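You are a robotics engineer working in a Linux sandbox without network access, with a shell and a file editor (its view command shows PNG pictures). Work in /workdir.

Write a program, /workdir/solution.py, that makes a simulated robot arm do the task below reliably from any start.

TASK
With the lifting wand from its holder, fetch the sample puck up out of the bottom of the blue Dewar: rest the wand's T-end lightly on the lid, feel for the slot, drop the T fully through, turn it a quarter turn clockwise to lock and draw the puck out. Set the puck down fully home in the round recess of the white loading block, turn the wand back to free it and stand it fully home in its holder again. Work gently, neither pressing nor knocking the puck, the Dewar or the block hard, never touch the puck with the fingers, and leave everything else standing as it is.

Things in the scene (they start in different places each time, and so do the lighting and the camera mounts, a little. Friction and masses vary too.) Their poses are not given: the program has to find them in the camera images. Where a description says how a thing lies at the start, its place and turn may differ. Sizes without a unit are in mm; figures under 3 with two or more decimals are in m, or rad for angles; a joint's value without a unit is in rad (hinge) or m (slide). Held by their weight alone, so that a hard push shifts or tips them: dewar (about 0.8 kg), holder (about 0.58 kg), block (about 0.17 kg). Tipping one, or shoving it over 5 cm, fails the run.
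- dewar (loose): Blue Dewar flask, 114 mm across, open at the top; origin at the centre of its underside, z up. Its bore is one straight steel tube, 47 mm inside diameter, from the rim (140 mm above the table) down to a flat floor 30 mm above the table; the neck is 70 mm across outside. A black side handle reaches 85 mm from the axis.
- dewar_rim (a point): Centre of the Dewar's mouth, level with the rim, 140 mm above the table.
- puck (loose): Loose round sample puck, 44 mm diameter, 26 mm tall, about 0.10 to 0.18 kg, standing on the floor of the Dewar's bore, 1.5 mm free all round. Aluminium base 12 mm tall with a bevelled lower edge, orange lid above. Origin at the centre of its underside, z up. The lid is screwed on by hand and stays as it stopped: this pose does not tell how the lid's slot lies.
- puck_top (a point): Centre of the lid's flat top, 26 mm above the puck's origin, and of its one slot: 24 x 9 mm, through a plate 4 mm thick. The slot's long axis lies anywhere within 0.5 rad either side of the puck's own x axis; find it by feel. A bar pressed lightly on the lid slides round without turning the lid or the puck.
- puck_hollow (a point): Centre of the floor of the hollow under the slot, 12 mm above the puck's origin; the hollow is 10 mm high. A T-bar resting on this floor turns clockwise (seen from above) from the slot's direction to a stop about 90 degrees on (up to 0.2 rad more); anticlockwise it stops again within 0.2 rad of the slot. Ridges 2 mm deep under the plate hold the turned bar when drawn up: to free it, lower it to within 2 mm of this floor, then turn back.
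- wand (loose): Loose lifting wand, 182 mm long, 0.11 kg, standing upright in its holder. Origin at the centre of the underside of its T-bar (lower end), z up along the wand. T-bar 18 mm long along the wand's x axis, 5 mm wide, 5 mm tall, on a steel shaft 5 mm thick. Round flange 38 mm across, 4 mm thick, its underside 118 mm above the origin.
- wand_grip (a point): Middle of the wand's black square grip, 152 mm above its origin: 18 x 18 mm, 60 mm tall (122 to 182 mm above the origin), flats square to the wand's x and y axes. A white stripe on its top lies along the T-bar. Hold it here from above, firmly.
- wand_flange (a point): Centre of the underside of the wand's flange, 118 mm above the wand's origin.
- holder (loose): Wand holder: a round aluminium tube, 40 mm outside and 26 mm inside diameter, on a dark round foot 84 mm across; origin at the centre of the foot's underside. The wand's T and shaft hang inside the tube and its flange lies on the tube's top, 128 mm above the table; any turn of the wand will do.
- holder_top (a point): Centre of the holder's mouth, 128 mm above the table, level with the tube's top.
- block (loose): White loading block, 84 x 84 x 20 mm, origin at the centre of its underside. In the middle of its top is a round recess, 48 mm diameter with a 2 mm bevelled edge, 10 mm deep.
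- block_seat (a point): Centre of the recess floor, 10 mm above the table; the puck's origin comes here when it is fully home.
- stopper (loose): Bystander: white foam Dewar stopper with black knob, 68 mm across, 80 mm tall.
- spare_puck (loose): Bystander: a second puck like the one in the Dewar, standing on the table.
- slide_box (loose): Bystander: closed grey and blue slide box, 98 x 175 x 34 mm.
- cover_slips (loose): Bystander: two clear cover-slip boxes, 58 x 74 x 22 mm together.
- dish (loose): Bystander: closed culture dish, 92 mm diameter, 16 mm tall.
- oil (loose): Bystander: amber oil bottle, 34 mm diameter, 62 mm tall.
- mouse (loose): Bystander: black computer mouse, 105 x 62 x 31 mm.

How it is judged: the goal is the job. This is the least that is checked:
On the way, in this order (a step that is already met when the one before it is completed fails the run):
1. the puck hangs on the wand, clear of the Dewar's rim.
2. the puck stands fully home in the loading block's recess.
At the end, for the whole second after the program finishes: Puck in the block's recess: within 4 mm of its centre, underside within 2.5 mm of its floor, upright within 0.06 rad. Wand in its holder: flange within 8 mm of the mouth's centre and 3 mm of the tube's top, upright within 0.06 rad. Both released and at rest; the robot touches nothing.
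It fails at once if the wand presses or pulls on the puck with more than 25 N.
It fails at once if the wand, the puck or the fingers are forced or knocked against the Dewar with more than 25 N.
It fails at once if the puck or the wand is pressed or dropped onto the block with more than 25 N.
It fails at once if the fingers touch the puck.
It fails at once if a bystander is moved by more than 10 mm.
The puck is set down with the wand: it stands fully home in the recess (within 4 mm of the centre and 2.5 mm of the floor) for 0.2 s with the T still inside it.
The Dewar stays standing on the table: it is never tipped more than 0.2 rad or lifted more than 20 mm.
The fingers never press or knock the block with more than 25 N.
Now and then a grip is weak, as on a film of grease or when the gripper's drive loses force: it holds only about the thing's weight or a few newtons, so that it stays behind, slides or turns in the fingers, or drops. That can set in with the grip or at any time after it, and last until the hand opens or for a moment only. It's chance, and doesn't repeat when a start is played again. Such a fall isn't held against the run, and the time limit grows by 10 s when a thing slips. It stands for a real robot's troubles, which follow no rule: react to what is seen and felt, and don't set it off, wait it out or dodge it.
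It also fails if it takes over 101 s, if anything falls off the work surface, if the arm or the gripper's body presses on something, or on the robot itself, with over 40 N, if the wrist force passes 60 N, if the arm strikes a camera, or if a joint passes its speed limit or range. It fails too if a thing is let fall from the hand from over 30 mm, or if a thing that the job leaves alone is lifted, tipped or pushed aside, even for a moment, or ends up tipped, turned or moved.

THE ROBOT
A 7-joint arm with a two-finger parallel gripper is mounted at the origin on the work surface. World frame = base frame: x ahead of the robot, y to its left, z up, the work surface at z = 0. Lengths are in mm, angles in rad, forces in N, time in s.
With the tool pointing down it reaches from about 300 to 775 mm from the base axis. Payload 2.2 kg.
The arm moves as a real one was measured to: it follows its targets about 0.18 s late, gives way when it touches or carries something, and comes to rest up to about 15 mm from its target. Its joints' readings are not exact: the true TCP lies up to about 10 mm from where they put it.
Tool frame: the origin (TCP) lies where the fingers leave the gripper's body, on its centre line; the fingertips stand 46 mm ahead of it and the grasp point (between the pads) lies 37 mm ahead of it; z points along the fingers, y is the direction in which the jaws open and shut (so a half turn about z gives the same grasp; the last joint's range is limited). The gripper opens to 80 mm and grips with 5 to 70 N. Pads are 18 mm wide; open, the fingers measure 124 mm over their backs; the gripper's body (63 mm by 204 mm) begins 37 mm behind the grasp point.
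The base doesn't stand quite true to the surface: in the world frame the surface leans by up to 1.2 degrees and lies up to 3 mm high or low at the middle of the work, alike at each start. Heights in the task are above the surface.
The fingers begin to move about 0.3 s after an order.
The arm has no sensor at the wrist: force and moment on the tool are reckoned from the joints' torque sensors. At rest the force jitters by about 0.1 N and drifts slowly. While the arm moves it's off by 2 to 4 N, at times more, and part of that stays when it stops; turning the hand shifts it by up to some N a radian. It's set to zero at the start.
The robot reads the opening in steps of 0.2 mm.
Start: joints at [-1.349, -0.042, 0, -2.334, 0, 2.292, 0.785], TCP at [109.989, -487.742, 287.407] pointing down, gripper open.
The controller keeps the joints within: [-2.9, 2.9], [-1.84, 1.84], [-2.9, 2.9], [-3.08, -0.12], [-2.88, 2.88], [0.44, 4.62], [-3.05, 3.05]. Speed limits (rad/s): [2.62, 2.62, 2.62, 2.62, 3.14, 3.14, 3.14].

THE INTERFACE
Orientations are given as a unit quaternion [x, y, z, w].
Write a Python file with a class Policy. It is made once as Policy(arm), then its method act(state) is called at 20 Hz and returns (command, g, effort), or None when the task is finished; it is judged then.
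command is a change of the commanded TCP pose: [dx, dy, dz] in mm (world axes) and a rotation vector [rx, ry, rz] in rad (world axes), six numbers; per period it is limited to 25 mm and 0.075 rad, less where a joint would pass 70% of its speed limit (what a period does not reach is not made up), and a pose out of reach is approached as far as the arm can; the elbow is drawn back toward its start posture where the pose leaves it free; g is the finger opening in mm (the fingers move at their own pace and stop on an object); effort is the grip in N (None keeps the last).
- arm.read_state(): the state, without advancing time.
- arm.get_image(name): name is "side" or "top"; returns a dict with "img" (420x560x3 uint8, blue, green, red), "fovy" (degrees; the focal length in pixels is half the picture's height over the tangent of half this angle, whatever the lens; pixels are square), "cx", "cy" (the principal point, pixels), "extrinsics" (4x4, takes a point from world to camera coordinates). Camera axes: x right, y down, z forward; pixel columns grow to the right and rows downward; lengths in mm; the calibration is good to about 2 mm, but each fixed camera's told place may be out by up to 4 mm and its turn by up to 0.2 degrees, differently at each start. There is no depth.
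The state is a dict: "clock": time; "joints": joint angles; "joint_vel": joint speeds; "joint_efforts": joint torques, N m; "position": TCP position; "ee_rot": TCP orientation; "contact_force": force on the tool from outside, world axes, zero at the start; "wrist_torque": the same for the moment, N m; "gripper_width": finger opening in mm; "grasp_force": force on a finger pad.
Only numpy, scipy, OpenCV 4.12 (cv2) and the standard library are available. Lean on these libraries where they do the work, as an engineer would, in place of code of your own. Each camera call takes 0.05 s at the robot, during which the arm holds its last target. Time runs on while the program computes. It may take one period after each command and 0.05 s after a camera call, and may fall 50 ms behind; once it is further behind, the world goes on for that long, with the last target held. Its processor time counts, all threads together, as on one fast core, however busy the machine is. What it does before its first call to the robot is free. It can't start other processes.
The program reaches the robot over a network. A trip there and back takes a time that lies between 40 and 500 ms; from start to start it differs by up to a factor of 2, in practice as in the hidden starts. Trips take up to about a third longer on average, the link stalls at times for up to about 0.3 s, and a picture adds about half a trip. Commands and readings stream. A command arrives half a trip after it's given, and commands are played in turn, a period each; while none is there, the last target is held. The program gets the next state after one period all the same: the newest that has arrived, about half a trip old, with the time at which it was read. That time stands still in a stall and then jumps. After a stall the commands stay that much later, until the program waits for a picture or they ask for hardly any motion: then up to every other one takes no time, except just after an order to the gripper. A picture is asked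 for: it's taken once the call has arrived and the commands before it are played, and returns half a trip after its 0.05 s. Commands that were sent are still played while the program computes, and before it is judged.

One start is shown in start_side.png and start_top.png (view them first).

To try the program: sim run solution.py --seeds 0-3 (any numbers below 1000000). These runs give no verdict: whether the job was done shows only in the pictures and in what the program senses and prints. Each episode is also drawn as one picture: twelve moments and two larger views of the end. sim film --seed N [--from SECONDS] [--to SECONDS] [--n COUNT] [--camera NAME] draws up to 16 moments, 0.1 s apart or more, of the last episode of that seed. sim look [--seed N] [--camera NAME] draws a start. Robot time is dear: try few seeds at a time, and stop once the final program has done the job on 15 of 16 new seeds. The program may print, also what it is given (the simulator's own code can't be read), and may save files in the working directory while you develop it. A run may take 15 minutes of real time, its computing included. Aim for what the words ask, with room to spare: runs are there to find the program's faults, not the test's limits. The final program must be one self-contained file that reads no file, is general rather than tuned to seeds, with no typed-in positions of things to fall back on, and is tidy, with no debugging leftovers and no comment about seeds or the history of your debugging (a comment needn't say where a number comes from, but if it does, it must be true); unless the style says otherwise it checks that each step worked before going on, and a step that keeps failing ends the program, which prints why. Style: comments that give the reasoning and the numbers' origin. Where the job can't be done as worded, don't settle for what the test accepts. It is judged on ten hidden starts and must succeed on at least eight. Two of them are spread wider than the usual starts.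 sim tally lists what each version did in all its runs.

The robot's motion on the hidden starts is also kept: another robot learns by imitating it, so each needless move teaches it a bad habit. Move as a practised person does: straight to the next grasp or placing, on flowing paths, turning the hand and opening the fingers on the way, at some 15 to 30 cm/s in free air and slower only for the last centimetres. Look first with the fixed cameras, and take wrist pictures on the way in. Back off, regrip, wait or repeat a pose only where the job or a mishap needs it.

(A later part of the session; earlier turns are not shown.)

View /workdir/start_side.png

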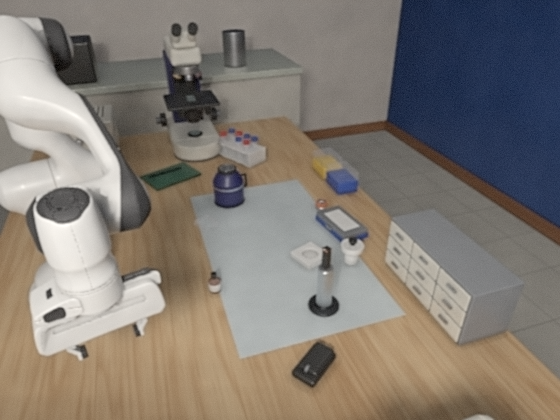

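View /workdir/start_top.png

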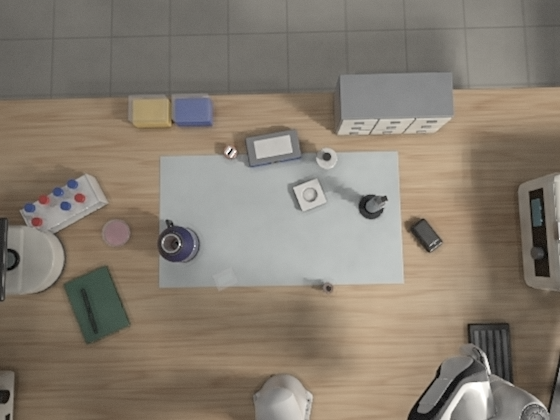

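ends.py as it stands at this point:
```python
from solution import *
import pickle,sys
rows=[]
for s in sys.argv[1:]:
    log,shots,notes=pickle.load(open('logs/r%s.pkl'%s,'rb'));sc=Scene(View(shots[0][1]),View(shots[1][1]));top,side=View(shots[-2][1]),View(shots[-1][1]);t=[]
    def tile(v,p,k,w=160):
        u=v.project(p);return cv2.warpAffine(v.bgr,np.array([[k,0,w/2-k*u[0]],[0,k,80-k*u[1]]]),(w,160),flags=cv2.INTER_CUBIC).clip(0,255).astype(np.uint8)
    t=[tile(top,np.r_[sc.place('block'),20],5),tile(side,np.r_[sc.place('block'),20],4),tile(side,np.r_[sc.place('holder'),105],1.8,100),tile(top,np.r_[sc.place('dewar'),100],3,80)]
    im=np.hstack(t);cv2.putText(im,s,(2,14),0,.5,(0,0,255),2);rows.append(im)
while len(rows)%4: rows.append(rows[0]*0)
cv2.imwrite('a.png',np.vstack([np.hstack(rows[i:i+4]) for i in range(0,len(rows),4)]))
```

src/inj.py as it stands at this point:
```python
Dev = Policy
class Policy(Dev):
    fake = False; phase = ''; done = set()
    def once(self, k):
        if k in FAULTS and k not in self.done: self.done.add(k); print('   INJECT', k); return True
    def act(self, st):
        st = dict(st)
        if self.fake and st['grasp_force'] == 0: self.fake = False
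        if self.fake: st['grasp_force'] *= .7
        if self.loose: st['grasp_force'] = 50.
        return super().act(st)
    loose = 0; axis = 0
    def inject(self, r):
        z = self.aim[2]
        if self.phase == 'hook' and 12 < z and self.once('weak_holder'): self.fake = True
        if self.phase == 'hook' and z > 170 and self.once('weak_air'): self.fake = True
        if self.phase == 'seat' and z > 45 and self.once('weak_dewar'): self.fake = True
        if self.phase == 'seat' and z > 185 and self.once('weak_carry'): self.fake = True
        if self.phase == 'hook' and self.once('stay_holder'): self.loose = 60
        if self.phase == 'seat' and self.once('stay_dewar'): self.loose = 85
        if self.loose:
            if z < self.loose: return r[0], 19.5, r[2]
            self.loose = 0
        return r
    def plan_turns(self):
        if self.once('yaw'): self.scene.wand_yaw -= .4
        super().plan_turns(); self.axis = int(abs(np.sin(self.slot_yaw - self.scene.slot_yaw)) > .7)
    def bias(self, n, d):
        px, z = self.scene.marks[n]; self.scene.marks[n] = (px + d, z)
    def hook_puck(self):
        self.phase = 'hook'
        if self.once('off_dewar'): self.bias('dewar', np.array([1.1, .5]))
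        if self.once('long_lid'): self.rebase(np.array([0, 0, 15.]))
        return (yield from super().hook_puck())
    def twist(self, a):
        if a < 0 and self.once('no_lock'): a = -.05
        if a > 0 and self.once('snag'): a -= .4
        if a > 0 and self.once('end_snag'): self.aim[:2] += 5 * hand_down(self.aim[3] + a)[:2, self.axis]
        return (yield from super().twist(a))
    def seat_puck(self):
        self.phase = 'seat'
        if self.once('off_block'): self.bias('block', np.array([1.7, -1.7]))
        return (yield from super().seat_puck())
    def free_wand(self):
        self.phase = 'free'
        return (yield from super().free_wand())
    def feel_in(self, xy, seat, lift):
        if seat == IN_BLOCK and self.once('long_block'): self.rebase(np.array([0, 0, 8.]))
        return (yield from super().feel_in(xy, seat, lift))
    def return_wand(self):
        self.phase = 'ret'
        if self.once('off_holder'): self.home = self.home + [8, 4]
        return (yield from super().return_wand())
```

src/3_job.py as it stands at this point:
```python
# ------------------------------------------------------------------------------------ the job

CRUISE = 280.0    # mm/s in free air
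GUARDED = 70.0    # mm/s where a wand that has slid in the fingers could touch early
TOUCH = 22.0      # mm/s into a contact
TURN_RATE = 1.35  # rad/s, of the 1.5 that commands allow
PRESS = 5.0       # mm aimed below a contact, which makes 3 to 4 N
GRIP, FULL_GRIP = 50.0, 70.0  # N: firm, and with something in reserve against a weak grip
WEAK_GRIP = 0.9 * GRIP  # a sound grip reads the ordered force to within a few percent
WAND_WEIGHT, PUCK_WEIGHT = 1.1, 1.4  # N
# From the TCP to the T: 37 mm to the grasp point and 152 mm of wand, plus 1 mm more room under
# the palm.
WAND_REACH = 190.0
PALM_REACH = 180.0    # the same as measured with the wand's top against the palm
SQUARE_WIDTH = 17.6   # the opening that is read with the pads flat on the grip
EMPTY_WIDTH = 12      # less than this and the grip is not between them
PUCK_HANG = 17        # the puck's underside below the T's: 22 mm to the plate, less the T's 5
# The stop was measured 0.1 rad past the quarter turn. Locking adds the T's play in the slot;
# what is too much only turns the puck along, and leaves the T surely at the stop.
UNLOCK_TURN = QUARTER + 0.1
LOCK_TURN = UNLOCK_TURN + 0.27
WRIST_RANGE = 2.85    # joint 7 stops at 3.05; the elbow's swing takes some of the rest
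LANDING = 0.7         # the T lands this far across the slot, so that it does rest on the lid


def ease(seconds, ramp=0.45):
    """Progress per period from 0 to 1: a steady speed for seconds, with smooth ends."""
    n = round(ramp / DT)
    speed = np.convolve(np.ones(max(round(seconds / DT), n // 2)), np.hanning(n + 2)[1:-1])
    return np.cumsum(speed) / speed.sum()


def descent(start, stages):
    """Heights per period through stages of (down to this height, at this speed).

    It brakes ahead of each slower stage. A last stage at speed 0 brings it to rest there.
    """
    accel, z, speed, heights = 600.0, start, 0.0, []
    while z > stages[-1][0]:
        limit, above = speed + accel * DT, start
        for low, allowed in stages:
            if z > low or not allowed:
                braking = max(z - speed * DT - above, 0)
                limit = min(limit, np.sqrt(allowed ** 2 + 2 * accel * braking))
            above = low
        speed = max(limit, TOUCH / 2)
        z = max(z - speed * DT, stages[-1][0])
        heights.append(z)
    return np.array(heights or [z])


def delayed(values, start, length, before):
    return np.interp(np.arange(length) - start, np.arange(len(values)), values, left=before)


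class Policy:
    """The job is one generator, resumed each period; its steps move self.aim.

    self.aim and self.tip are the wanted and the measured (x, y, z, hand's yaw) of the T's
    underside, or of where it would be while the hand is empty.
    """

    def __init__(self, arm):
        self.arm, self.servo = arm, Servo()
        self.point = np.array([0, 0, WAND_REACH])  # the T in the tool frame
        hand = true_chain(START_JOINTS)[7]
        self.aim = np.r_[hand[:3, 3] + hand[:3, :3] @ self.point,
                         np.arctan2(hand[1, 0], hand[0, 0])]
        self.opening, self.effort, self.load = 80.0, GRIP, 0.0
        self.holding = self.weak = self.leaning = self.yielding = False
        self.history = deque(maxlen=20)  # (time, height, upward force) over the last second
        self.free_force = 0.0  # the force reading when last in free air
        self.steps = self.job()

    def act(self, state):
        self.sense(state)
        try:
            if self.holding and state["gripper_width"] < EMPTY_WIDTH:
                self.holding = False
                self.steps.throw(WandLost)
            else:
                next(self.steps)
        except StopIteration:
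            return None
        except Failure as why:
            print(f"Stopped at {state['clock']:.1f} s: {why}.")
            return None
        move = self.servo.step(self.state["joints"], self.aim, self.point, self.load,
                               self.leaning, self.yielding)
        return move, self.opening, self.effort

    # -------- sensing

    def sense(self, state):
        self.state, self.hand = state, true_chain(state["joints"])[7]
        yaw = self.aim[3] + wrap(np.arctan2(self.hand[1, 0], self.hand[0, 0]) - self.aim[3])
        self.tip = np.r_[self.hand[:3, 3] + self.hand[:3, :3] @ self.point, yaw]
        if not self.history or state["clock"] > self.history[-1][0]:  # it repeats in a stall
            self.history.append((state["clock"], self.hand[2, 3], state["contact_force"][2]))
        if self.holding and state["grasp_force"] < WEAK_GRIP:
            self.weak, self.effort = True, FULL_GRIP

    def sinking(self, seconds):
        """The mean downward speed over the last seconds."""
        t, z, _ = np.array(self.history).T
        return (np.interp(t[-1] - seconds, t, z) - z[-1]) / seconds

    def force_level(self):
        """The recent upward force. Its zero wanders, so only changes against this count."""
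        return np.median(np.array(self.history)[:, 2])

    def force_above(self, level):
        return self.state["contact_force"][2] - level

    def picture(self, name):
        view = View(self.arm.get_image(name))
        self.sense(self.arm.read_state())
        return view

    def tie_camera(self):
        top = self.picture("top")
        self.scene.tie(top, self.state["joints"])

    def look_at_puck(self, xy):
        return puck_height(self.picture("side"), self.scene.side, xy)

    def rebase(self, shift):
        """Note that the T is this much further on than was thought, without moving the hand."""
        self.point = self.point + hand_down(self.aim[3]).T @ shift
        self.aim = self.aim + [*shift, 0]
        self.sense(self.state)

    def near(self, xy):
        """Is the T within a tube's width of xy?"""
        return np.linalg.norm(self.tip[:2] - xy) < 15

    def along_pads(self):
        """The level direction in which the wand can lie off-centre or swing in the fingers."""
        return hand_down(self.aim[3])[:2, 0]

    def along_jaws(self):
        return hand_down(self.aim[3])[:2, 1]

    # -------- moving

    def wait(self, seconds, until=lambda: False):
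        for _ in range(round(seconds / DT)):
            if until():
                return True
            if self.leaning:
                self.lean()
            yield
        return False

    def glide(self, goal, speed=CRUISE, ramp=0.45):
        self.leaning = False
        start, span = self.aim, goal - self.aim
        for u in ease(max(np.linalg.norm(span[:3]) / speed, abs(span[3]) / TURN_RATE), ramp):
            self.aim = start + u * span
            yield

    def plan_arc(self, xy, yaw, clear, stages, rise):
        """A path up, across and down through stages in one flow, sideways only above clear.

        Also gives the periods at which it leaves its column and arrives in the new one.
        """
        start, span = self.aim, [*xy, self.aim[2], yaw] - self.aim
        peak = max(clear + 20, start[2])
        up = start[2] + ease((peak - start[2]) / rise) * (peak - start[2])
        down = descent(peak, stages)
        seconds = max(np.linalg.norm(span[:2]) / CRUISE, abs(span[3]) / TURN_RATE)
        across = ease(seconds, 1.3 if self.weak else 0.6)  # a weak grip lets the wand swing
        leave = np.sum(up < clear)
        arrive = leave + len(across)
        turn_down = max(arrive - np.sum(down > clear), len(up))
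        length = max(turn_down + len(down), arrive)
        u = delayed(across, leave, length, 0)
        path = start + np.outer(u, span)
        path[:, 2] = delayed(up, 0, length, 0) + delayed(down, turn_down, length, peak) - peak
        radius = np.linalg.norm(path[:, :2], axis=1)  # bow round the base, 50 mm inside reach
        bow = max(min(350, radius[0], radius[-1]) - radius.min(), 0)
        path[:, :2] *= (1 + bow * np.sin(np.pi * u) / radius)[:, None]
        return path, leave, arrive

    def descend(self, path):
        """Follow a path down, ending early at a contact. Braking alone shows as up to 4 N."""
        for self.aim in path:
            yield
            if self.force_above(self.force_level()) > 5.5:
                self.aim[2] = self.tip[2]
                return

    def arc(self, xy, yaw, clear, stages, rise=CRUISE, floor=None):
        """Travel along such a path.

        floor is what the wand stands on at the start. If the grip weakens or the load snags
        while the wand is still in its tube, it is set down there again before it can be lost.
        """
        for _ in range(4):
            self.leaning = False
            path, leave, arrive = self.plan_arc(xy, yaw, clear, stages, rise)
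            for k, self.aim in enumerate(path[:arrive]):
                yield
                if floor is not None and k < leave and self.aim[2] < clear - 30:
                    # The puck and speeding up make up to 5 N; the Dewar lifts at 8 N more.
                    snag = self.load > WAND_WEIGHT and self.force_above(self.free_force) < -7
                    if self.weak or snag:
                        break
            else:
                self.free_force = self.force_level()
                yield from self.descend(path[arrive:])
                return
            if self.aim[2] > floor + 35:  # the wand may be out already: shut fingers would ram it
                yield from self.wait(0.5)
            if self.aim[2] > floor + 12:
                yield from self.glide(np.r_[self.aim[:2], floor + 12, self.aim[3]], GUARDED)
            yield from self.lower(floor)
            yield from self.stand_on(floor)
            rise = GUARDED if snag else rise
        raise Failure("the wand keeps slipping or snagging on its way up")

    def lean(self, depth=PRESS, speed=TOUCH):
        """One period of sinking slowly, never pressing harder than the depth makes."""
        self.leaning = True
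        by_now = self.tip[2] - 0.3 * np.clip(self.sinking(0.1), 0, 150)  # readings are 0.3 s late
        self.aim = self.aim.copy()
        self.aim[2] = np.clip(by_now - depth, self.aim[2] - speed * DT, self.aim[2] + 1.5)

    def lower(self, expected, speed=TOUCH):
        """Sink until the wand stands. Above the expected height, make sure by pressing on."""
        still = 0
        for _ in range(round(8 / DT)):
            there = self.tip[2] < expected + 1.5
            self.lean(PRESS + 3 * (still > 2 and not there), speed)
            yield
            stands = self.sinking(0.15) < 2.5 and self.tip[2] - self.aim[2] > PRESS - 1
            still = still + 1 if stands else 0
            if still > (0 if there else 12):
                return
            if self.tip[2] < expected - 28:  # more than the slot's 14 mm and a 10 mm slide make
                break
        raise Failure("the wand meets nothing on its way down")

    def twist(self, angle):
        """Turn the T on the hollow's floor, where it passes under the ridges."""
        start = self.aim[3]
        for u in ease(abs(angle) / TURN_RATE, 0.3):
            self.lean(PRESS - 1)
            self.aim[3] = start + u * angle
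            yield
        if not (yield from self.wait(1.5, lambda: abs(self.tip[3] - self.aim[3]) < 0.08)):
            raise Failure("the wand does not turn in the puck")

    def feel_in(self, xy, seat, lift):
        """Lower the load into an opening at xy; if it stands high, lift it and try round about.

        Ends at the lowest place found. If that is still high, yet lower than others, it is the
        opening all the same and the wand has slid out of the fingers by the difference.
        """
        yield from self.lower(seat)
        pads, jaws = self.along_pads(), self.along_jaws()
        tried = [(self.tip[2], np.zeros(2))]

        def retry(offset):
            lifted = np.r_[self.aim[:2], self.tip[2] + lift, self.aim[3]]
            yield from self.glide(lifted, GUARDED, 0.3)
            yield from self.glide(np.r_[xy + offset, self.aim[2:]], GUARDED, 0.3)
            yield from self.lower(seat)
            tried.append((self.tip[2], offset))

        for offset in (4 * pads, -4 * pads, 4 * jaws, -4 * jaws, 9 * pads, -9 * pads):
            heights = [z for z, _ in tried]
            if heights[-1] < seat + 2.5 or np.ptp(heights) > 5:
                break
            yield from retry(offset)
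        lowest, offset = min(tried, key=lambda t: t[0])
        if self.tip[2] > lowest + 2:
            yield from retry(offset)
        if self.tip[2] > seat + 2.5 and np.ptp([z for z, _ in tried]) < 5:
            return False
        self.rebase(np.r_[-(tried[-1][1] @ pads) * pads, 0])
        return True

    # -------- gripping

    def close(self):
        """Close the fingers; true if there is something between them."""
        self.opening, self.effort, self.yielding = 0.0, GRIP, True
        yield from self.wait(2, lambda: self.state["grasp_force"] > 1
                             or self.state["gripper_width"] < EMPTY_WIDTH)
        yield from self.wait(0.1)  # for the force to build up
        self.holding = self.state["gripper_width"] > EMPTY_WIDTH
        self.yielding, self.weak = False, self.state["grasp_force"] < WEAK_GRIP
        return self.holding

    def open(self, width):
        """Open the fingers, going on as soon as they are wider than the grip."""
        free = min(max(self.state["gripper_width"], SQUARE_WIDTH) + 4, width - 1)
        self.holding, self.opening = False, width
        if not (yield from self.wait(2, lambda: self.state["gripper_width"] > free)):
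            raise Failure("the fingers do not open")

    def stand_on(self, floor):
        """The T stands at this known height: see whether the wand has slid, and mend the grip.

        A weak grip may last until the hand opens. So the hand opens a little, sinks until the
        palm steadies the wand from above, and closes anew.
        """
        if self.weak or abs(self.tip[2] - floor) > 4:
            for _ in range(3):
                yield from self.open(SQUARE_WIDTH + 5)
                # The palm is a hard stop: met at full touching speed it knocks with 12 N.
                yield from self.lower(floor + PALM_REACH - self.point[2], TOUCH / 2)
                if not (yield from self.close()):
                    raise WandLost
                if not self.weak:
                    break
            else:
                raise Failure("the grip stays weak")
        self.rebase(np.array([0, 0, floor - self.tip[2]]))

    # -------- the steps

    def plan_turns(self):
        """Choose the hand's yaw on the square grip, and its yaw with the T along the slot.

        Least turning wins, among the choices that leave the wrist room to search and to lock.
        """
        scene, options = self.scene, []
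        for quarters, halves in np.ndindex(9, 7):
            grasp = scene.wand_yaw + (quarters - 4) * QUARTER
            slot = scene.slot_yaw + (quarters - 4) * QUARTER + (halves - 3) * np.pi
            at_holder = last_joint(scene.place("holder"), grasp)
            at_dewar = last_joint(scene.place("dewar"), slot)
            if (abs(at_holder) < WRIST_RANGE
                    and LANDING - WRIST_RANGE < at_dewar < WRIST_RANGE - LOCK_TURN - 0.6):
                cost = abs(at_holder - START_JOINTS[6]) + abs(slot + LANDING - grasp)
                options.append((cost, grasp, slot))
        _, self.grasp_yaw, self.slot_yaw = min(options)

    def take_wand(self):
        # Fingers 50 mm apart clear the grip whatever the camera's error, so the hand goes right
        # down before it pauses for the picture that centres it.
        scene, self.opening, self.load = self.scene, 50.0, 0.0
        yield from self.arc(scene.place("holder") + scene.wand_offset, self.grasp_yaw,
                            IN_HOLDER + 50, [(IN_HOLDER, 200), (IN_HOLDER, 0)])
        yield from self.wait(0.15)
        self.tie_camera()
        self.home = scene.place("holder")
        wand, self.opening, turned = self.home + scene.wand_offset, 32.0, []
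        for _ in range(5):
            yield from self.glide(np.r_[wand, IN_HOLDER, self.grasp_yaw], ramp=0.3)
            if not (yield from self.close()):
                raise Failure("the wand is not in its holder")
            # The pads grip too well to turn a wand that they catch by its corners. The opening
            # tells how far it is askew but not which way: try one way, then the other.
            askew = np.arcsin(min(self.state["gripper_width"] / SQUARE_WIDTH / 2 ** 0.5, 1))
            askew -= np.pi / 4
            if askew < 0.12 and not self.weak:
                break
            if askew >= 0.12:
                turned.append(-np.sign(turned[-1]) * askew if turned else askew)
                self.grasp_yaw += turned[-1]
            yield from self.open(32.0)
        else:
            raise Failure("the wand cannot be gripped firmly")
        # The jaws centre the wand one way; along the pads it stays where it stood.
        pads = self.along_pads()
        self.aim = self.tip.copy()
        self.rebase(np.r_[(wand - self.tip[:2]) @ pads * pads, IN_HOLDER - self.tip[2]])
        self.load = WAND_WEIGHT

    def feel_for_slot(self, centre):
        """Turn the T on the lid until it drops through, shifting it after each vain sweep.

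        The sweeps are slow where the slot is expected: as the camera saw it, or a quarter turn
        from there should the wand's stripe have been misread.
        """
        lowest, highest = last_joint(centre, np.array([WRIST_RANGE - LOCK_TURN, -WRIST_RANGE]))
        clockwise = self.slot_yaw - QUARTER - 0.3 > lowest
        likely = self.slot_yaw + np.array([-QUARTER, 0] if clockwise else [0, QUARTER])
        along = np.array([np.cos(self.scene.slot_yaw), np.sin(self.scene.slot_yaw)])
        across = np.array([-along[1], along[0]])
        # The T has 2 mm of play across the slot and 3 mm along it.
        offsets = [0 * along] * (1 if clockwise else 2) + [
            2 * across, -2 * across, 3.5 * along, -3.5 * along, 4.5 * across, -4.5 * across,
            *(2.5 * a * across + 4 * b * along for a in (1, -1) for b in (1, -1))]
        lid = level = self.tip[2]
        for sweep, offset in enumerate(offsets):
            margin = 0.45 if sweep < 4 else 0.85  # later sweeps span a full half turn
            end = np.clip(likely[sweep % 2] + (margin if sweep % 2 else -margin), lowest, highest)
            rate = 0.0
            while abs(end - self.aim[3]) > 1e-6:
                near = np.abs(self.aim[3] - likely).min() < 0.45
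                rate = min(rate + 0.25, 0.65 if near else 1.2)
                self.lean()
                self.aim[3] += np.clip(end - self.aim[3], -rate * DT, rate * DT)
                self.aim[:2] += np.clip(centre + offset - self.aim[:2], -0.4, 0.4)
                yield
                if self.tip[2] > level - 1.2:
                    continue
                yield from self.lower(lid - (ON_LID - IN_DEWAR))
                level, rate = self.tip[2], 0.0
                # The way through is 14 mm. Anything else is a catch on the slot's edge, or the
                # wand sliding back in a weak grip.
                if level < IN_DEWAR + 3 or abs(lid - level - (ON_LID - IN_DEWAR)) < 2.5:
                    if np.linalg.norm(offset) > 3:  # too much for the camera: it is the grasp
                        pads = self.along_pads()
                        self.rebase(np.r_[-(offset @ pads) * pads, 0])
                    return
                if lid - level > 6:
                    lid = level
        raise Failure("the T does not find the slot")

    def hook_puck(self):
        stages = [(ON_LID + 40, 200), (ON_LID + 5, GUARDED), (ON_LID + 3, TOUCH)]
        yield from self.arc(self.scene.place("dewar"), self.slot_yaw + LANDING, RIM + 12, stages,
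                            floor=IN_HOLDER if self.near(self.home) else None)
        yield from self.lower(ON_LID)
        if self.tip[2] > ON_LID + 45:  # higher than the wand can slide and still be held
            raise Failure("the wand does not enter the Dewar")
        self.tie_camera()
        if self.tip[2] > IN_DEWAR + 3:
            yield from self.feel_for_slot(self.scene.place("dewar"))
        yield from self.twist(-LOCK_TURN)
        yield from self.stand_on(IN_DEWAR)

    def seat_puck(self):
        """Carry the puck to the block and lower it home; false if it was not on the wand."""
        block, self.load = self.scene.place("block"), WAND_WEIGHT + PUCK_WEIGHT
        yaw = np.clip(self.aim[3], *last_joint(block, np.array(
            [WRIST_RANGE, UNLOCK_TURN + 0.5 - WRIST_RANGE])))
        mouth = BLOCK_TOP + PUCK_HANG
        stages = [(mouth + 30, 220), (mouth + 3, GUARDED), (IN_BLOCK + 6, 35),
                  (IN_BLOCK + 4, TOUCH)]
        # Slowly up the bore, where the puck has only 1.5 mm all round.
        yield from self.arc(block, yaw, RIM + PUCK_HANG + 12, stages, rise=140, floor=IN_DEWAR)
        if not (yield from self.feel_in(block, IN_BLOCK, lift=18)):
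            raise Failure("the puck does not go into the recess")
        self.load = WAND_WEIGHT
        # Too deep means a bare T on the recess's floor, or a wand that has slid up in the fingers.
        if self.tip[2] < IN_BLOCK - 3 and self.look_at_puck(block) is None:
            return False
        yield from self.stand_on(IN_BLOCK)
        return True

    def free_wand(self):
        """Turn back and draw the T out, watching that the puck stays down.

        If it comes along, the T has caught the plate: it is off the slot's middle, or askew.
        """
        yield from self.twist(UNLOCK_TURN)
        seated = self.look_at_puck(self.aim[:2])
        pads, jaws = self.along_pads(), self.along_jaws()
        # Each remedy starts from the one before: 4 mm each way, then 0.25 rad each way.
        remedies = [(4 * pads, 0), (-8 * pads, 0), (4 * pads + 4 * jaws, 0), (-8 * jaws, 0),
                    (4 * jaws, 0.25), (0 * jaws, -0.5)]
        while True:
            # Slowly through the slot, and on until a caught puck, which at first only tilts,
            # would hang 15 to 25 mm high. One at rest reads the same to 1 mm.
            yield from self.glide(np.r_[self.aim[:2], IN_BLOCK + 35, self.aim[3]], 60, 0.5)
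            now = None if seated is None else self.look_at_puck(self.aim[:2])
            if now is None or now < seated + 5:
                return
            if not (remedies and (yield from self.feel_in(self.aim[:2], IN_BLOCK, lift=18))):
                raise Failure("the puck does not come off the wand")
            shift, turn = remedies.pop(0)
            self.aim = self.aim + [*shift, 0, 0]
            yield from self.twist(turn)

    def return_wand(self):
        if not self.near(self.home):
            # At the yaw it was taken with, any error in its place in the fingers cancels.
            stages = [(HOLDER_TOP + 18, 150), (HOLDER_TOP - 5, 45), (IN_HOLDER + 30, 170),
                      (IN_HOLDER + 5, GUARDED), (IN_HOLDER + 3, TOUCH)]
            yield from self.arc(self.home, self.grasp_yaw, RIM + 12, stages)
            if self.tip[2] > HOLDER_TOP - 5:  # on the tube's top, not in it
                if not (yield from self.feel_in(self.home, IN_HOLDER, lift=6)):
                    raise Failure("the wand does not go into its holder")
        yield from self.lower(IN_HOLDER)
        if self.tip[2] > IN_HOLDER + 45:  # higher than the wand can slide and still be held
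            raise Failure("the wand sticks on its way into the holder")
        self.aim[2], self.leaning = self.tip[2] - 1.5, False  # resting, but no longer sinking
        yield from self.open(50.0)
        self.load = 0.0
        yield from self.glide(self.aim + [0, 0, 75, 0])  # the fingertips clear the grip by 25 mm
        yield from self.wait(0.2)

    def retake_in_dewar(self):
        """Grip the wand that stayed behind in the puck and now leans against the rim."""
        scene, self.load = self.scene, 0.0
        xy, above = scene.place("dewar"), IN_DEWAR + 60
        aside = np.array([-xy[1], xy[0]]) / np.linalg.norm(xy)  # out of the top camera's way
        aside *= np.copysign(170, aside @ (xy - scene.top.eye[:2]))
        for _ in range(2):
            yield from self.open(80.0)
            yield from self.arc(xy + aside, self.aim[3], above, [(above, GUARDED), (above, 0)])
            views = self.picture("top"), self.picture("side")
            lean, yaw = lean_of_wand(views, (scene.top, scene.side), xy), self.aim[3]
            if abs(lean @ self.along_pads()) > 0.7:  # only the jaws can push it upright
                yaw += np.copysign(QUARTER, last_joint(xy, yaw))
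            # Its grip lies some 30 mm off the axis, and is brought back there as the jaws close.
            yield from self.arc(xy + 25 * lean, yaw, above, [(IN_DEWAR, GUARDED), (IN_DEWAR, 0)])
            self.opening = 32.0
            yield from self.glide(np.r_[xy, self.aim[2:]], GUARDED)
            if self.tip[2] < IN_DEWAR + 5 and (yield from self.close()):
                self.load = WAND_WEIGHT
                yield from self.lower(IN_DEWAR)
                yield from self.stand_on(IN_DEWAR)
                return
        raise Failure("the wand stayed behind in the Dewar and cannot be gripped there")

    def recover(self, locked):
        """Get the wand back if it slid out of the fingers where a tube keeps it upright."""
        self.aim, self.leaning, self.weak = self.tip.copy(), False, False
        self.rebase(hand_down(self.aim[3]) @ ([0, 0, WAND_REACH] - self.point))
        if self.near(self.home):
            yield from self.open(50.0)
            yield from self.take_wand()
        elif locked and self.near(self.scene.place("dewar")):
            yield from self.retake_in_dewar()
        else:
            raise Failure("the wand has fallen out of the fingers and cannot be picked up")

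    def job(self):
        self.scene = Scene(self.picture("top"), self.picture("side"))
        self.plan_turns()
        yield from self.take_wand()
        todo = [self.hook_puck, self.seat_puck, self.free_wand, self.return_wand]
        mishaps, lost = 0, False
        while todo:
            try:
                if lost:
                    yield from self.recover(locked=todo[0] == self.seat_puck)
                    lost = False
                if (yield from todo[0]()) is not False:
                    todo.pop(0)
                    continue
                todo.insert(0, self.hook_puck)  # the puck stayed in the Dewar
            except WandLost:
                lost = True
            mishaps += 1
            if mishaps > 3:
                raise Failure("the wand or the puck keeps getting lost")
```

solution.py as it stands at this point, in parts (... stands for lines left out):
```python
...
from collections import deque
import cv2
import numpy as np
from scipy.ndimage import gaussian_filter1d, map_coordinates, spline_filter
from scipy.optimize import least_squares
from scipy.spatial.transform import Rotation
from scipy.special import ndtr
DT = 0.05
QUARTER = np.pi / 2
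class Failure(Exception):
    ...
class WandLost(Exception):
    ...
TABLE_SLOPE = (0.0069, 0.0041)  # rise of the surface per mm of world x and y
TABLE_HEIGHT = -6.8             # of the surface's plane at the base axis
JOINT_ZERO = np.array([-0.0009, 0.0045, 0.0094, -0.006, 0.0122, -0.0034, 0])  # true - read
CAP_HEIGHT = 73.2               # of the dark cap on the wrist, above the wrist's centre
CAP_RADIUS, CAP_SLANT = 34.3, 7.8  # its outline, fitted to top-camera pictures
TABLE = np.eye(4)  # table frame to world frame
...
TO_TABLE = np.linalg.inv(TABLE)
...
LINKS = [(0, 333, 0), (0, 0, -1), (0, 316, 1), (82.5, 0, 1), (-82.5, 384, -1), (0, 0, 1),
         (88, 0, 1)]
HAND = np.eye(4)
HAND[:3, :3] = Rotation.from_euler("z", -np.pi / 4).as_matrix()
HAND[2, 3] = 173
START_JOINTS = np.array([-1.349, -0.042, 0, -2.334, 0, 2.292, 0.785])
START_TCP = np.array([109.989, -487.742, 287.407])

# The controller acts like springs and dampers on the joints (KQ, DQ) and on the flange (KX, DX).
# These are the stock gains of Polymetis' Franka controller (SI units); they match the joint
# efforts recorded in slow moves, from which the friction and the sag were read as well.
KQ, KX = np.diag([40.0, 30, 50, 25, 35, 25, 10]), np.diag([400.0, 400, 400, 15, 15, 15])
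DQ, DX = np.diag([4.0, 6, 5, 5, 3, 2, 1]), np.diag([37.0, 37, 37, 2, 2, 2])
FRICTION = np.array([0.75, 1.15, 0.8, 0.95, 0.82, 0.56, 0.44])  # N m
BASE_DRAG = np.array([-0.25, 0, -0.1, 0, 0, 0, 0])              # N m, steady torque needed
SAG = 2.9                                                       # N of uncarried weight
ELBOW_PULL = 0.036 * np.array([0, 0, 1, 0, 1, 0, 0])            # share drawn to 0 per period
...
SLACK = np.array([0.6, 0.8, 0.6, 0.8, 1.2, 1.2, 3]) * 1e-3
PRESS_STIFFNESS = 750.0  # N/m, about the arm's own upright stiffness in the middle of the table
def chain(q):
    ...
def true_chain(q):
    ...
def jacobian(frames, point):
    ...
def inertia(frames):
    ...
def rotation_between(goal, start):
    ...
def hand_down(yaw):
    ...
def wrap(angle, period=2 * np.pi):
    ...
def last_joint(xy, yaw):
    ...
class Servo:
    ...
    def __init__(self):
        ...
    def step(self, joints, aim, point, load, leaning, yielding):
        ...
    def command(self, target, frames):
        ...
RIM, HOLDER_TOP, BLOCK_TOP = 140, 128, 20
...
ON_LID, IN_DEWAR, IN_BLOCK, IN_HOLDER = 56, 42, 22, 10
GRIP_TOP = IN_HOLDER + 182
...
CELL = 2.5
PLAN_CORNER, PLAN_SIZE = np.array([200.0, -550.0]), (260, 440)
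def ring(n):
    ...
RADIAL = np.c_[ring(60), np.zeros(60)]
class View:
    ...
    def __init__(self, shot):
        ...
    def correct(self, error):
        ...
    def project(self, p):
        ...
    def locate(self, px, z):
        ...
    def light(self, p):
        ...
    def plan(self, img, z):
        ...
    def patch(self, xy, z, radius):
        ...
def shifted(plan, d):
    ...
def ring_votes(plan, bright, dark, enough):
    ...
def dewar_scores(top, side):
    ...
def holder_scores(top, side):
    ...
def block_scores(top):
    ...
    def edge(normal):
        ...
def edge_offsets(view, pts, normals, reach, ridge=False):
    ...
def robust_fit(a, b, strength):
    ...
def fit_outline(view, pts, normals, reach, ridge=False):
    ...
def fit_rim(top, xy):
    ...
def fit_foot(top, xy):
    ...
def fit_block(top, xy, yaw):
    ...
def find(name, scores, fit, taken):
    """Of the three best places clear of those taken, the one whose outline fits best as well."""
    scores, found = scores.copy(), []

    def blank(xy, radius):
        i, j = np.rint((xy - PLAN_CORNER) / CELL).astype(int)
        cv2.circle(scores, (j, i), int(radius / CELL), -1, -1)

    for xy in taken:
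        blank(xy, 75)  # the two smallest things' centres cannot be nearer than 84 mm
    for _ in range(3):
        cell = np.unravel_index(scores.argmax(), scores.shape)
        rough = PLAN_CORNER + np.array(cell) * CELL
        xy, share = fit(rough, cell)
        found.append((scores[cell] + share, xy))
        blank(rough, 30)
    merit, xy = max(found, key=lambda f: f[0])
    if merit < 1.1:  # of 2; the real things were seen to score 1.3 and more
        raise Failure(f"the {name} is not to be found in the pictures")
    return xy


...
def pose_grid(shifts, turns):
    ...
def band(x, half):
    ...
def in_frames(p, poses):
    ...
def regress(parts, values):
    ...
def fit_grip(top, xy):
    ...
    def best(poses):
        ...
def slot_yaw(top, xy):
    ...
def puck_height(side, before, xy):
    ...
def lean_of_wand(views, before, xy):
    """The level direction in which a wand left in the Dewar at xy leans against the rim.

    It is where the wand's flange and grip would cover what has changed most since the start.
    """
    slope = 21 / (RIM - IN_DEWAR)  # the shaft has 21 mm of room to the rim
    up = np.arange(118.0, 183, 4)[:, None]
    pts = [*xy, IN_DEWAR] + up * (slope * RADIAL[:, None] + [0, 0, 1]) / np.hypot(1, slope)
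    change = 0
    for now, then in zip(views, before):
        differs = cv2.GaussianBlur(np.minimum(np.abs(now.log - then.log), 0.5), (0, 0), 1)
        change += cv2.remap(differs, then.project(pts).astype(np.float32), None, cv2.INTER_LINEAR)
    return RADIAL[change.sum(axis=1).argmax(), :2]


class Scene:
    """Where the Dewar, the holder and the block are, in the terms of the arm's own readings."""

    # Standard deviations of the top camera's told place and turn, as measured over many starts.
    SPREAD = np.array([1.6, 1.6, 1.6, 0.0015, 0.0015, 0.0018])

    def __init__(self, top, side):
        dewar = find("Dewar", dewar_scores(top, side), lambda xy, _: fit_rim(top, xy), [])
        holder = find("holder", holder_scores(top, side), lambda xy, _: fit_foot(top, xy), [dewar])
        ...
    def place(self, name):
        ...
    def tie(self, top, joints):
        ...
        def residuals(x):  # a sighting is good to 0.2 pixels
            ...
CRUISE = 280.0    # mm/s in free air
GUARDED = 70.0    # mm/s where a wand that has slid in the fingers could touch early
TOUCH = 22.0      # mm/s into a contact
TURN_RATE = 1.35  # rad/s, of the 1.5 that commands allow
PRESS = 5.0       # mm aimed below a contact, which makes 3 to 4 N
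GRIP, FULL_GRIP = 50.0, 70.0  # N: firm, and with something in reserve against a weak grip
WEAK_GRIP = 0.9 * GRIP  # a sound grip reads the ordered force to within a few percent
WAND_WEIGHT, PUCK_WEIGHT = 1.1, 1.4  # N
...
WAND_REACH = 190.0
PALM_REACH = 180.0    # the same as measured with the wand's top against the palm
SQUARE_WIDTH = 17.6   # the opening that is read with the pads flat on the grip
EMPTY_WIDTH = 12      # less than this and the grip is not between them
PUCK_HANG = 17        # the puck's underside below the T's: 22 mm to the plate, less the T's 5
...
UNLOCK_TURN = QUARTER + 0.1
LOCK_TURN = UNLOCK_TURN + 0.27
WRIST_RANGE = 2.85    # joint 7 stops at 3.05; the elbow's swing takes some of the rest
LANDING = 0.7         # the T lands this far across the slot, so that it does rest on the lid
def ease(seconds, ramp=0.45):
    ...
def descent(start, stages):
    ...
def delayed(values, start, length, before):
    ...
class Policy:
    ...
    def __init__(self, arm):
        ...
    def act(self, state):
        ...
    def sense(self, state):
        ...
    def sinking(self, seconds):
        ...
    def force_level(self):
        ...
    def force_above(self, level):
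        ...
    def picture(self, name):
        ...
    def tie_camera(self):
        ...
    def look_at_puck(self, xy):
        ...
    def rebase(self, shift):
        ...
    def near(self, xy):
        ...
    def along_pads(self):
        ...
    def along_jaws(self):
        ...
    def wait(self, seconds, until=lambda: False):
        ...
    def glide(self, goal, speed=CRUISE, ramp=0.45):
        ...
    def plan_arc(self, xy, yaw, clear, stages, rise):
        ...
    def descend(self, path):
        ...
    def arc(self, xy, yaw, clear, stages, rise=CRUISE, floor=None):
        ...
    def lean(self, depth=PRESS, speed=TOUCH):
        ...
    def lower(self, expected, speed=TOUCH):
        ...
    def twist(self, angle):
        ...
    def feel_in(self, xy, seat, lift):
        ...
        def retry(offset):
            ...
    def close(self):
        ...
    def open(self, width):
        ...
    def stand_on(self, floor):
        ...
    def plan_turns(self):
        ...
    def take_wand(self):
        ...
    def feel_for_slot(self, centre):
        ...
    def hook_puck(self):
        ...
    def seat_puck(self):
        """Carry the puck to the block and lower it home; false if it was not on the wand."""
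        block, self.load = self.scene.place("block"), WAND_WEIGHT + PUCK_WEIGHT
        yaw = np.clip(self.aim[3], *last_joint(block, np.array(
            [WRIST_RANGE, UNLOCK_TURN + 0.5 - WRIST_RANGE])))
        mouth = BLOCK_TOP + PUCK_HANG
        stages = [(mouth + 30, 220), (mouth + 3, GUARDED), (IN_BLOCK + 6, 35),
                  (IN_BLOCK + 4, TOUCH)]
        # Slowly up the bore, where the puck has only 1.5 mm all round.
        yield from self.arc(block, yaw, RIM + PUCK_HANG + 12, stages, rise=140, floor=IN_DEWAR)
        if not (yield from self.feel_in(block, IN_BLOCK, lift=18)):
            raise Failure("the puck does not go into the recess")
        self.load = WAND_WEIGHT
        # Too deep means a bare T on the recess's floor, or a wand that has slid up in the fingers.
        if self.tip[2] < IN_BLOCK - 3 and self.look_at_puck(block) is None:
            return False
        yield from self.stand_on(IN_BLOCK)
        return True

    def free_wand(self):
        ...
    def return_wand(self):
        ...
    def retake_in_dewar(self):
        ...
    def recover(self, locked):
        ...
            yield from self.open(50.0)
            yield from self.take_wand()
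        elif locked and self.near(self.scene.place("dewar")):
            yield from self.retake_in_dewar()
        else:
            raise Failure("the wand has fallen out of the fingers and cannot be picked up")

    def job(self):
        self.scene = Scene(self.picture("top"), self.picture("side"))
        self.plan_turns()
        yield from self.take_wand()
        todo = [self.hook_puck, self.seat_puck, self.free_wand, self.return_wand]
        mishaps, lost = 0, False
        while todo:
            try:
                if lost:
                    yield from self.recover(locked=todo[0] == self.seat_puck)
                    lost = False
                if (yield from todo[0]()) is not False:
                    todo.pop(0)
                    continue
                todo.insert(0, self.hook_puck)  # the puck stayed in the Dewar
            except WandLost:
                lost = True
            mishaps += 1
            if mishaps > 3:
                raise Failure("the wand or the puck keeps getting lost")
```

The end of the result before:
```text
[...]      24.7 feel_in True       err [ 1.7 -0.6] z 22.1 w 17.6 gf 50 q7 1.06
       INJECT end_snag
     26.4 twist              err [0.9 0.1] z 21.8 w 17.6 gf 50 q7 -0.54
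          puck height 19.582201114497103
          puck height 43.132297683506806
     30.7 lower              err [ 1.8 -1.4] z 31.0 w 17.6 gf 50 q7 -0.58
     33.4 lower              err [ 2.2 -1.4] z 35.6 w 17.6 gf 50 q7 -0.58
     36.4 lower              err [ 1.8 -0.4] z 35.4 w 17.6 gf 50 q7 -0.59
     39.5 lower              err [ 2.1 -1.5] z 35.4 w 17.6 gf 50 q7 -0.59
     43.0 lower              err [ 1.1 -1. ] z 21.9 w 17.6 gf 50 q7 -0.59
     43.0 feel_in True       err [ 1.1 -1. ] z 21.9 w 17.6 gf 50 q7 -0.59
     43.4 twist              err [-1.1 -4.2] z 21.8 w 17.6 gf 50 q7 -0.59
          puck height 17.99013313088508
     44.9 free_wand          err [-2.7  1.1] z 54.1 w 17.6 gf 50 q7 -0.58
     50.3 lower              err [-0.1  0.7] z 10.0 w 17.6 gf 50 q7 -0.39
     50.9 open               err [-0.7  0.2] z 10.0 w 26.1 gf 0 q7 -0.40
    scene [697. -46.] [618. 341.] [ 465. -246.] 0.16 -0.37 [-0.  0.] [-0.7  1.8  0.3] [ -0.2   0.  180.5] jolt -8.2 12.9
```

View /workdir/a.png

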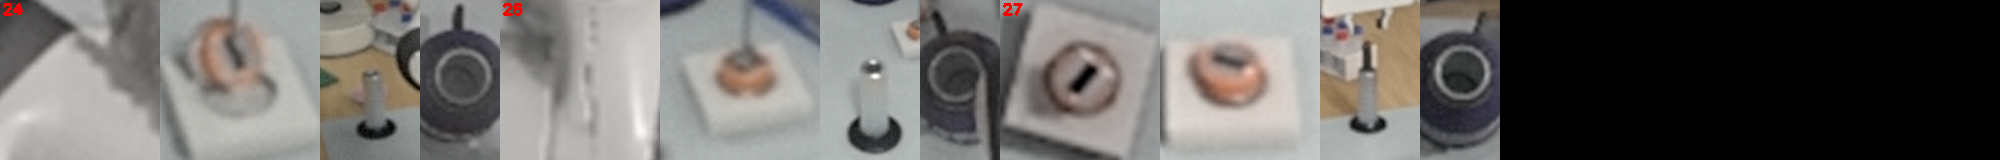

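```bash
cd /workdir; python3 - <<'P'
def rep(a,b):
    global s
    assert s.count(a)==1,a
    s=s.replace(a,b)
p='src/3_job.py'; s=open(p).read()
a=s.index("    def free_wand"); b=s.index("    def return_wand")
s=s[:a]+'''    def free_wand(self):
        """Turn back and draw the T out, watching that the puck stays down.

        If it comes along, the T has caught the plate: it is off the slot's middle, or askew.
        """
        def on_lid():  # the puck has dropped off the T and is home
            return abs(self.tip[2] - IN_BLOCK - THROUGH_SLOT) < 1

        yield from self.twist(UNLOCK_TURN)
        xy, yaw = self.aim[:2].copy(), self.aim[3]
        pads, jaws = self.along_pads(), self.along_jaws()
        remedies = [(-4 * pads, 0), (4 * pads, 0), (-4 * jaws, 0), (4 * jaws, 0),
                    (0, -0.25), (0, 0.25), (-8 * pads, 0), (8 * pads, 0)]
        seated = self.look_at_puck(xy)
        while True:
            # Slowly through the slot, and on until a caught puck, which at first only tilts,
            # would read 10 to 25 mm higher. One at rest reads the same to 1 mm.
            yield from self.glide(np.r_[self.aim[:2], IN_BLOCK + 35, self.aim[3]], 60, 0.5)
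            now = None if seated is None else self.look_at_puck(xy)
            if now is None or now < seated + 6:
                return
            if not (remedies and (yield from self.feel_in(xy, IN_BLOCK, 18, done=on_lid))):
                raise Failure("the puck does not come off the wand")
            if not on_lid():
                shift, turn = remedies.pop(0)
                self.aim = np.r_[xy + shift, self.aim[2:]]
                yield from self.twist(yaw + turn - self.aim[3])

'''+s[b:]
a=s.index("    def feel_in"); b=s.index("    # -------- gripping")
s=s[:a]+'''    def feel_in(self, xy, seat, lift, done=lambda: False):
        """Lower the load into an opening at xy; if it stands high, lift it and try round about.

        Ends at the lowest place found. If that is still high, yet lower than others, it is the
        opening all the same and the wand has slid out of the fingers by the difference.
        """
        def try_at(place):
            lifted = np.r_[self.aim[:2], self.tip[2] + lift, self.aim[3]]
            yield from self.glide(lifted, GUARDED, 0.3)
            yield from self.glide(np.r_[place, self.aim[2:]], GUARDED, 0.3)
            yield from self.lower(seat)

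        yield from self.lower(seat)
        pads, jaws = self.along_pads(), self.along_jaws()
        offsets = [4 * pads, -4 * pads, 4 * jaws, -4 * jaws, 9 * pads, -9 * pads]
        places, heights = [], []
        while self.tip[2] > seat + 2.5 and not done():
            places.append(self.aim[:2].copy())
            heights.append(self.tip[2])
            if np.ptp(heights) > 5:
                if self.tip[2] > min(heights) + 2:
                    yield from try_at(places[np.argmin(heights)])
                break
            if not offsets:
                return False
            yield from try_at(xy + offsets.pop(0))
        return True

'''+s[b:]
rep("""        self.load = WAND_WEIGHT
        # Too deep""","""        self.load = WAND_WEIGHT
        self.found_at(block)
        # Too deep""")
rep("""                        pads = self.along_pads()
                        self.rebase(np.r_[-(offset @ pads) * pads, 0])
""","""                        self.found_at(centre)
""")
rep("""    def near(self, xy):""","""    def found_at(self, xy):
        \"\"\"Touch has found the T at xy. Along the pads, put the difference down to the grasp.\"\"\"
        pads = self.along_pads()
        self.rebase(np.r_[(xy - self.aim[:2]) @ pads * pads, 0])

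    def near(self, xy):""")
rep("self.lower(lid - (ON_LID - IN_DEWAR))","self.lower(lid - THROUGH_SLOT)")
rep("abs(lid - level - (ON_LID - IN_DEWAR))","abs(lid - level - THROUGH_SLOT)")
rep("PUCK_HANG = 17 ","THROUGH_SLOT = ON_LID - IN_DEWAR\nPUCK_HANG = 17 ")
open(p,'w').write(s)
p='src/inj.py'; s=open(p).read()
rep("def feel_in(self, xy, seat, lift):","def feel_in(self, xy, seat, lift, **k):")
rep("feel_in(xy, seat, lift))","feel_in(xy, seat, lift, **k))")
open(p,'w').write(s)
P
source inj.sh; inj 24 "stay_dewar"; inj 26 "end_snag off_holder"; python3 ends.py 24 26
```

View /workdir/a.png

```text
seed 24: ran (43.98 s, 0.42 s of it while the program computed)
  peaks (forces smoothed over 0.04 s; joint_speed as a share of its limit): {'wrist_N': 9.61, 'joint_speed': 0.45}
      6.7 close True         err [1.  0.5] z 10.3 w 17.6 gf 50 q7 0.40
     11.1 lower              err [0.7 0.6] z 55.8 w 17.6 gf 50 q7 -0.90
     13.0 lower              err [ 1.  -0.6] z 41.9 w 17.6 gf 50 q7 -0.21
     13.0 feel_for_slot      err [ 1.  -0.6] z 41.9 w 17.6 gf 50 q7 -0.21
     14.8 twist              err [ 0.3 -0.1] z 41.9 w 17.6 gf 50 q7 1.64
       INJECT stay_dewar
     15.3 WEAK               err [1.3 0.7] z 57.5 w 19.2 gf 0 q7 1.71
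     16.5 open               err [-0.5  0.7] z 90.5 w 22.9 gf 0 q7 1.71
          lean [-0.10452846  0.9945219 ]
     22.8 close True         err [-1.  -0.9] z 42.6 w 17.6 gf 50 q7 0.19
     23.0 lower              err [-0.9 -0.9] z 42.6 w 17.6 gf 50 q7 0.18
     23.0 retake_in_dewar    err [-0.9 -0.9] z 42.0 w 17.6 gf 50 q7 0.18
     23.0 recover            err [-0.9 -0.9] z 42.0 w 17.6 gf 50 q7 0.18
     27.9 lower              err [ 1.1 -0.5] z 22.0 w 17.6 gf 50 q7 -0.24
     27.9 feel_in True       err [ 1.1 -0.5] z 22.0 w 17.6 gf 50 q7 -0.24
     29.6 twist              err [1.9 0.9] z 21.9 w 17.6 gf 50 q7 -1.76
          puck height 13.2788628426729
          puck height 35.922669176532345
     33.4 lower              err [ 1.1 -0.7] z 21.9 w 17.6 gf 50 q7 -1.86
     33.4 feel_in True       err [ 1.1 -0.7] z 21.9 w 17.6 gf 50 q7 -1.86
     33.8 twist              err [-0.1 -0. ] z 21.9 w 17.6 gf 50 q7 -1.86
          puck height 15.23814426952592
     35.1 free_wand          err [-1.  -0.1] z 54.4 w 17.6 gf 50 q7 -1.87
     40.7 lower              err [1.4 0.8] z 9.9 w 17.6 gf 50 q7 0.38
     41.2 open               err [ 0.5 -0.4] z 9.6 w 25.4 gf 0 q7 0.38
    scene [582. -71.] [461. 325.] [ 532. -294.] -0.49 -0.73 [ 0. -0.] [ 3.  -1.8 -0.2] [  0.    0.  190.7] jolt -5.2 9.3

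seed 26: ran (57.62 s, 0.42 s of it while the program computed)
  peaks (forces smoothed over 0.04 s; joint_speed as a share of its limit): {'wrist_N': 7.61, 'joint_speed': 0.44}
      5.3 close True         err [-0.9  0. ] z 10.6 w 17.6 gf 50 q7 -1.11
      8.2 WEAK               err [-3.2  0.1] z 159.2 w 17.9 gf 37 q7 -1.81
      9.9 lower              err [1.3 0.3] z 59.8 w 17.6 gf 70 q7 -1.84
     11.8 lower              err [0.3 0.7] z 46.1 w 17.6 gf 70 q7 -1.14
     11.8 feel_for_slot      err [0.3 0.7] z 46.1 w 17.6 gf 70 q7 -1.14
     13.5 twist              err [-0.1 -0.8] z 46.1 w 17.6 gf 70 q7 0.68
     14.0 open               err [-0.6  0.4] z 45.3 w 22.0 gf 0 q7 0.73
     15.2 lower              err [2.1 0.5] z 31.8 w 22.7 gf 0 q7 0.74
     15.8 close True         err [3.1 0.5] z 31.8 w 17.6 gf 50 q7 0.76
     20.4 lower              err [0.9 0.6] z 22.1 w 17.6 gf 50 q7 0.50
     20.4 feel_in True       err [0.9 0.6] z 22.1 w 17.6 gf 50 q7 0.50
       INJECT end_snag
     21.9 twist              err [-0.7  0.7] z 22.1 w 17.6 gf 50 q7 -1.04
          puck height 20.839145346771293
     22.1 WEAK               err [-0.6  0.5] z 22.0 w 17.9 gf 9 q7 -1.09
          puck height 33.31997213402849
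     25.4 lower              err [ 0.1 -0.1] z 31.1 w 17.6 gf 70 q7 -1.11
     28.5 lower              err [1.1 0. ] z 23.5 w 17.6 gf 70 q7 -1.12
     28.5 feel_in True       err [1.1 0. ] z 23.5 w 17.6 gf 70 q7 -1.12
     28.9 twist              err [-1.5  2.5] z 23.6 w 17.6 gf 70 q7 -1.14
          puck height 27.79508868846743
     32.4 lower              err [-0.3  0.8] z 31.5 w 17.6 gf 70 q7 -1.14
     35.1 lower              err [ 1.2 -1. ] z 23.5 w 17.6 gf 70 q7 -1.14
     35.1 feel_in True       err [ 1.2 -1. ] z 23.5 w 17.6 gf 70 q7 -1.14
     35.6 twist              err [ 1.  -0.8] z 23.6 w 17.6 gf 70 q7 -1.14
          puck height 23.570876553998072
     36.8 free_wand          err [-0.  -0.7] z 53.2 w 17.6 gf 70 q7 -1.14
       INJECT off_holder
     40.9 lower              err [ 1.5 -1. ] z 129.1 w 17.6 gf 70 q7 -1.15
     42.8 lower              err [ 1.  -0.1] z 129.1 w 17.6 gf 70 q7 -1.15
     44.8 lower              err [0.2 0.5] z 129.1 w 17.6 gf 70 q7 -1.15
     46.8 lower              err [-0.4 -0. ] z 129.2 w 17.6 gf 70 q7 -1.15
     54.2 lower              err [ 0.2 -0.7] z 11.5 w 17.6 gf 70 q7 -1.15
     54.2 feel_in True       err [ 0.2 -0.7] z 11.5 w 17.6 gf 70 q7 -1.15
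     54.3 lower              err [ 0.2 -0.7] z 11.5 w 17.6 gf 70 q7 -1.15
     54.9 open               err [-1.  -0.1] z 11.2 w 22.2 gf 0 q7 -1.15
    scene [658. 148.] [ 513. -231.] [671. -39.] -0.06 0.63 [0. 0.] [ 0.1 -2.1 -0. ] [  0.   -0.  180.5] jolt -9.3 10.4
```

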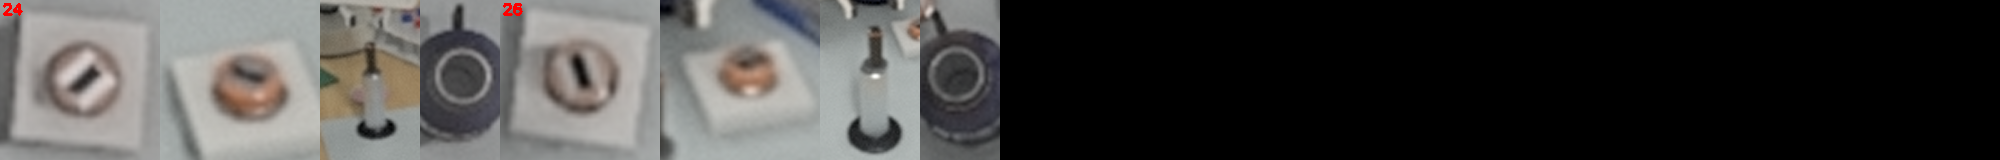

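```bash
cd /workdir; python3 - <<'P'
def rep(a,b):
    global s
    assert s.count(a)==1,a
    s=s.replace(a,b)
p='src/3_job.py'; s=open(p).read()
rep("""        if self.tip[2] < IN_BLOCK - 3 and self.look_at_puck(block) is None:
            return False
        yield from self.stand_on(IN_BLOCK)
        return True
""","""        return bool(self.tip[2] > IN_BLOCK - 3 or self.look_at_puck(block) is not None)
""")
rep("""        seated = self.look_at_puck(xy)
""","""        seated = self.look_at_puck(xy)
        yield from self.stand_on(IN_BLOCK)
""")
rep("""    def job(self):
""","""    def job(self):
        \"\"\"Look once, then do the steps in turn, going back where a mishap undoes one.\"\"\"
""")
open(p,'w').write(s)
p='src/1_arm.py'; s=open(p).read()
rep("""# These are the stock gains of Polymetis' Franka controller (SI units); they match the joint
# efforts recorded in slow moves, from which the friction and the sag were read as well.""",
"""# The gains (SI units) are a common setting for this arm. They match the joint efforts recorded
# in slow moves, from which the friction and the sag were read as well.""")
open(p,'w').write(s)
p='src/2_vision.py'; s=open(p).read()
rep("told place and turn, as measured over many starts.","told place and turn: about half their limits.")
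open(p,'w').write(s)
P
cat src/1_arm.py src/2_vision.py src/3_job.py > solution.py
awk 'length>100' solution.py; python3 - <<'P'
import re,ast,glob,pickle,numpy as np
s=open('/workdir/solution.py').read(); t=ast.parse(s)
names={n.id for n in ast.walk(t) if isinstance(n,ast.Name)}|{n.name for n in ast.walk(t) if isinstance(n,(ast.FunctionDef,ast.ClassDef))}|{a.name for n in ast.walk(t) if isinstance(n,(ast.Import,ast.ImportFrom)) for a in n.names}|{n.attr for n in ast.walk(t) if isinstance(n,ast.Attribute) and isinstance(n.ctx,ast.Store)}
print([n for n in names if len(re.findall(r'\b'+n+r'\b',s))<2])
g={'M':[]}; exec(s.replace("    if merit < 1.1:","    M.append((name,merit))\n    if merit < 1.1:"),g)
for f in sorted(glob.glob('/workdir/logs/r[0-9]*.pkl')):
    try:
        log,shots,*_=pickle.load(open(f,'rb')); sh={x[0]:x[1] for x in shots[:2]}; g['Scene'](g['View'](sh['top']),g['View'](sh['side']))
    except Exception as e: print(f,repr(e)[:60])
for n in ('Dewar','holder','block'): print(n,np.round(sorted(m for k,m in g['M'] if k==n),2))
P
```

```text
['print', 'Policy', 'StopIteration', 'act', 'bool', 'numpy']
Dewar [1.76 1.79 1.81 1.83 1.83 1.84 1.85 1.85 1.85 1.87 1.87 1.87 1.87 1.88
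 1.88 1.89 1.89 1.9  1.91 1.91 1.91 1.91 1.92 1.92 1.93]
holder [1.72 1.72 1.73 1.74 1.75 1.75 1.76 1.76 1.76 1.77 1.78 1.8  1.8  1.8
 1.82 1.85 1.85 1.85 1.92 1.92 1.93 1.95 1.95 1.97 1.97]
block [1.32 1.43 1.48 1.49 1.5  1.52 1.53 1.53 1.54 1.54 1.54 1.54 1.57 1.59
 1.59 1.6  1.6  1.6  1.61 1.62 1.62 1.65 1.65 1.67 1.69]
```

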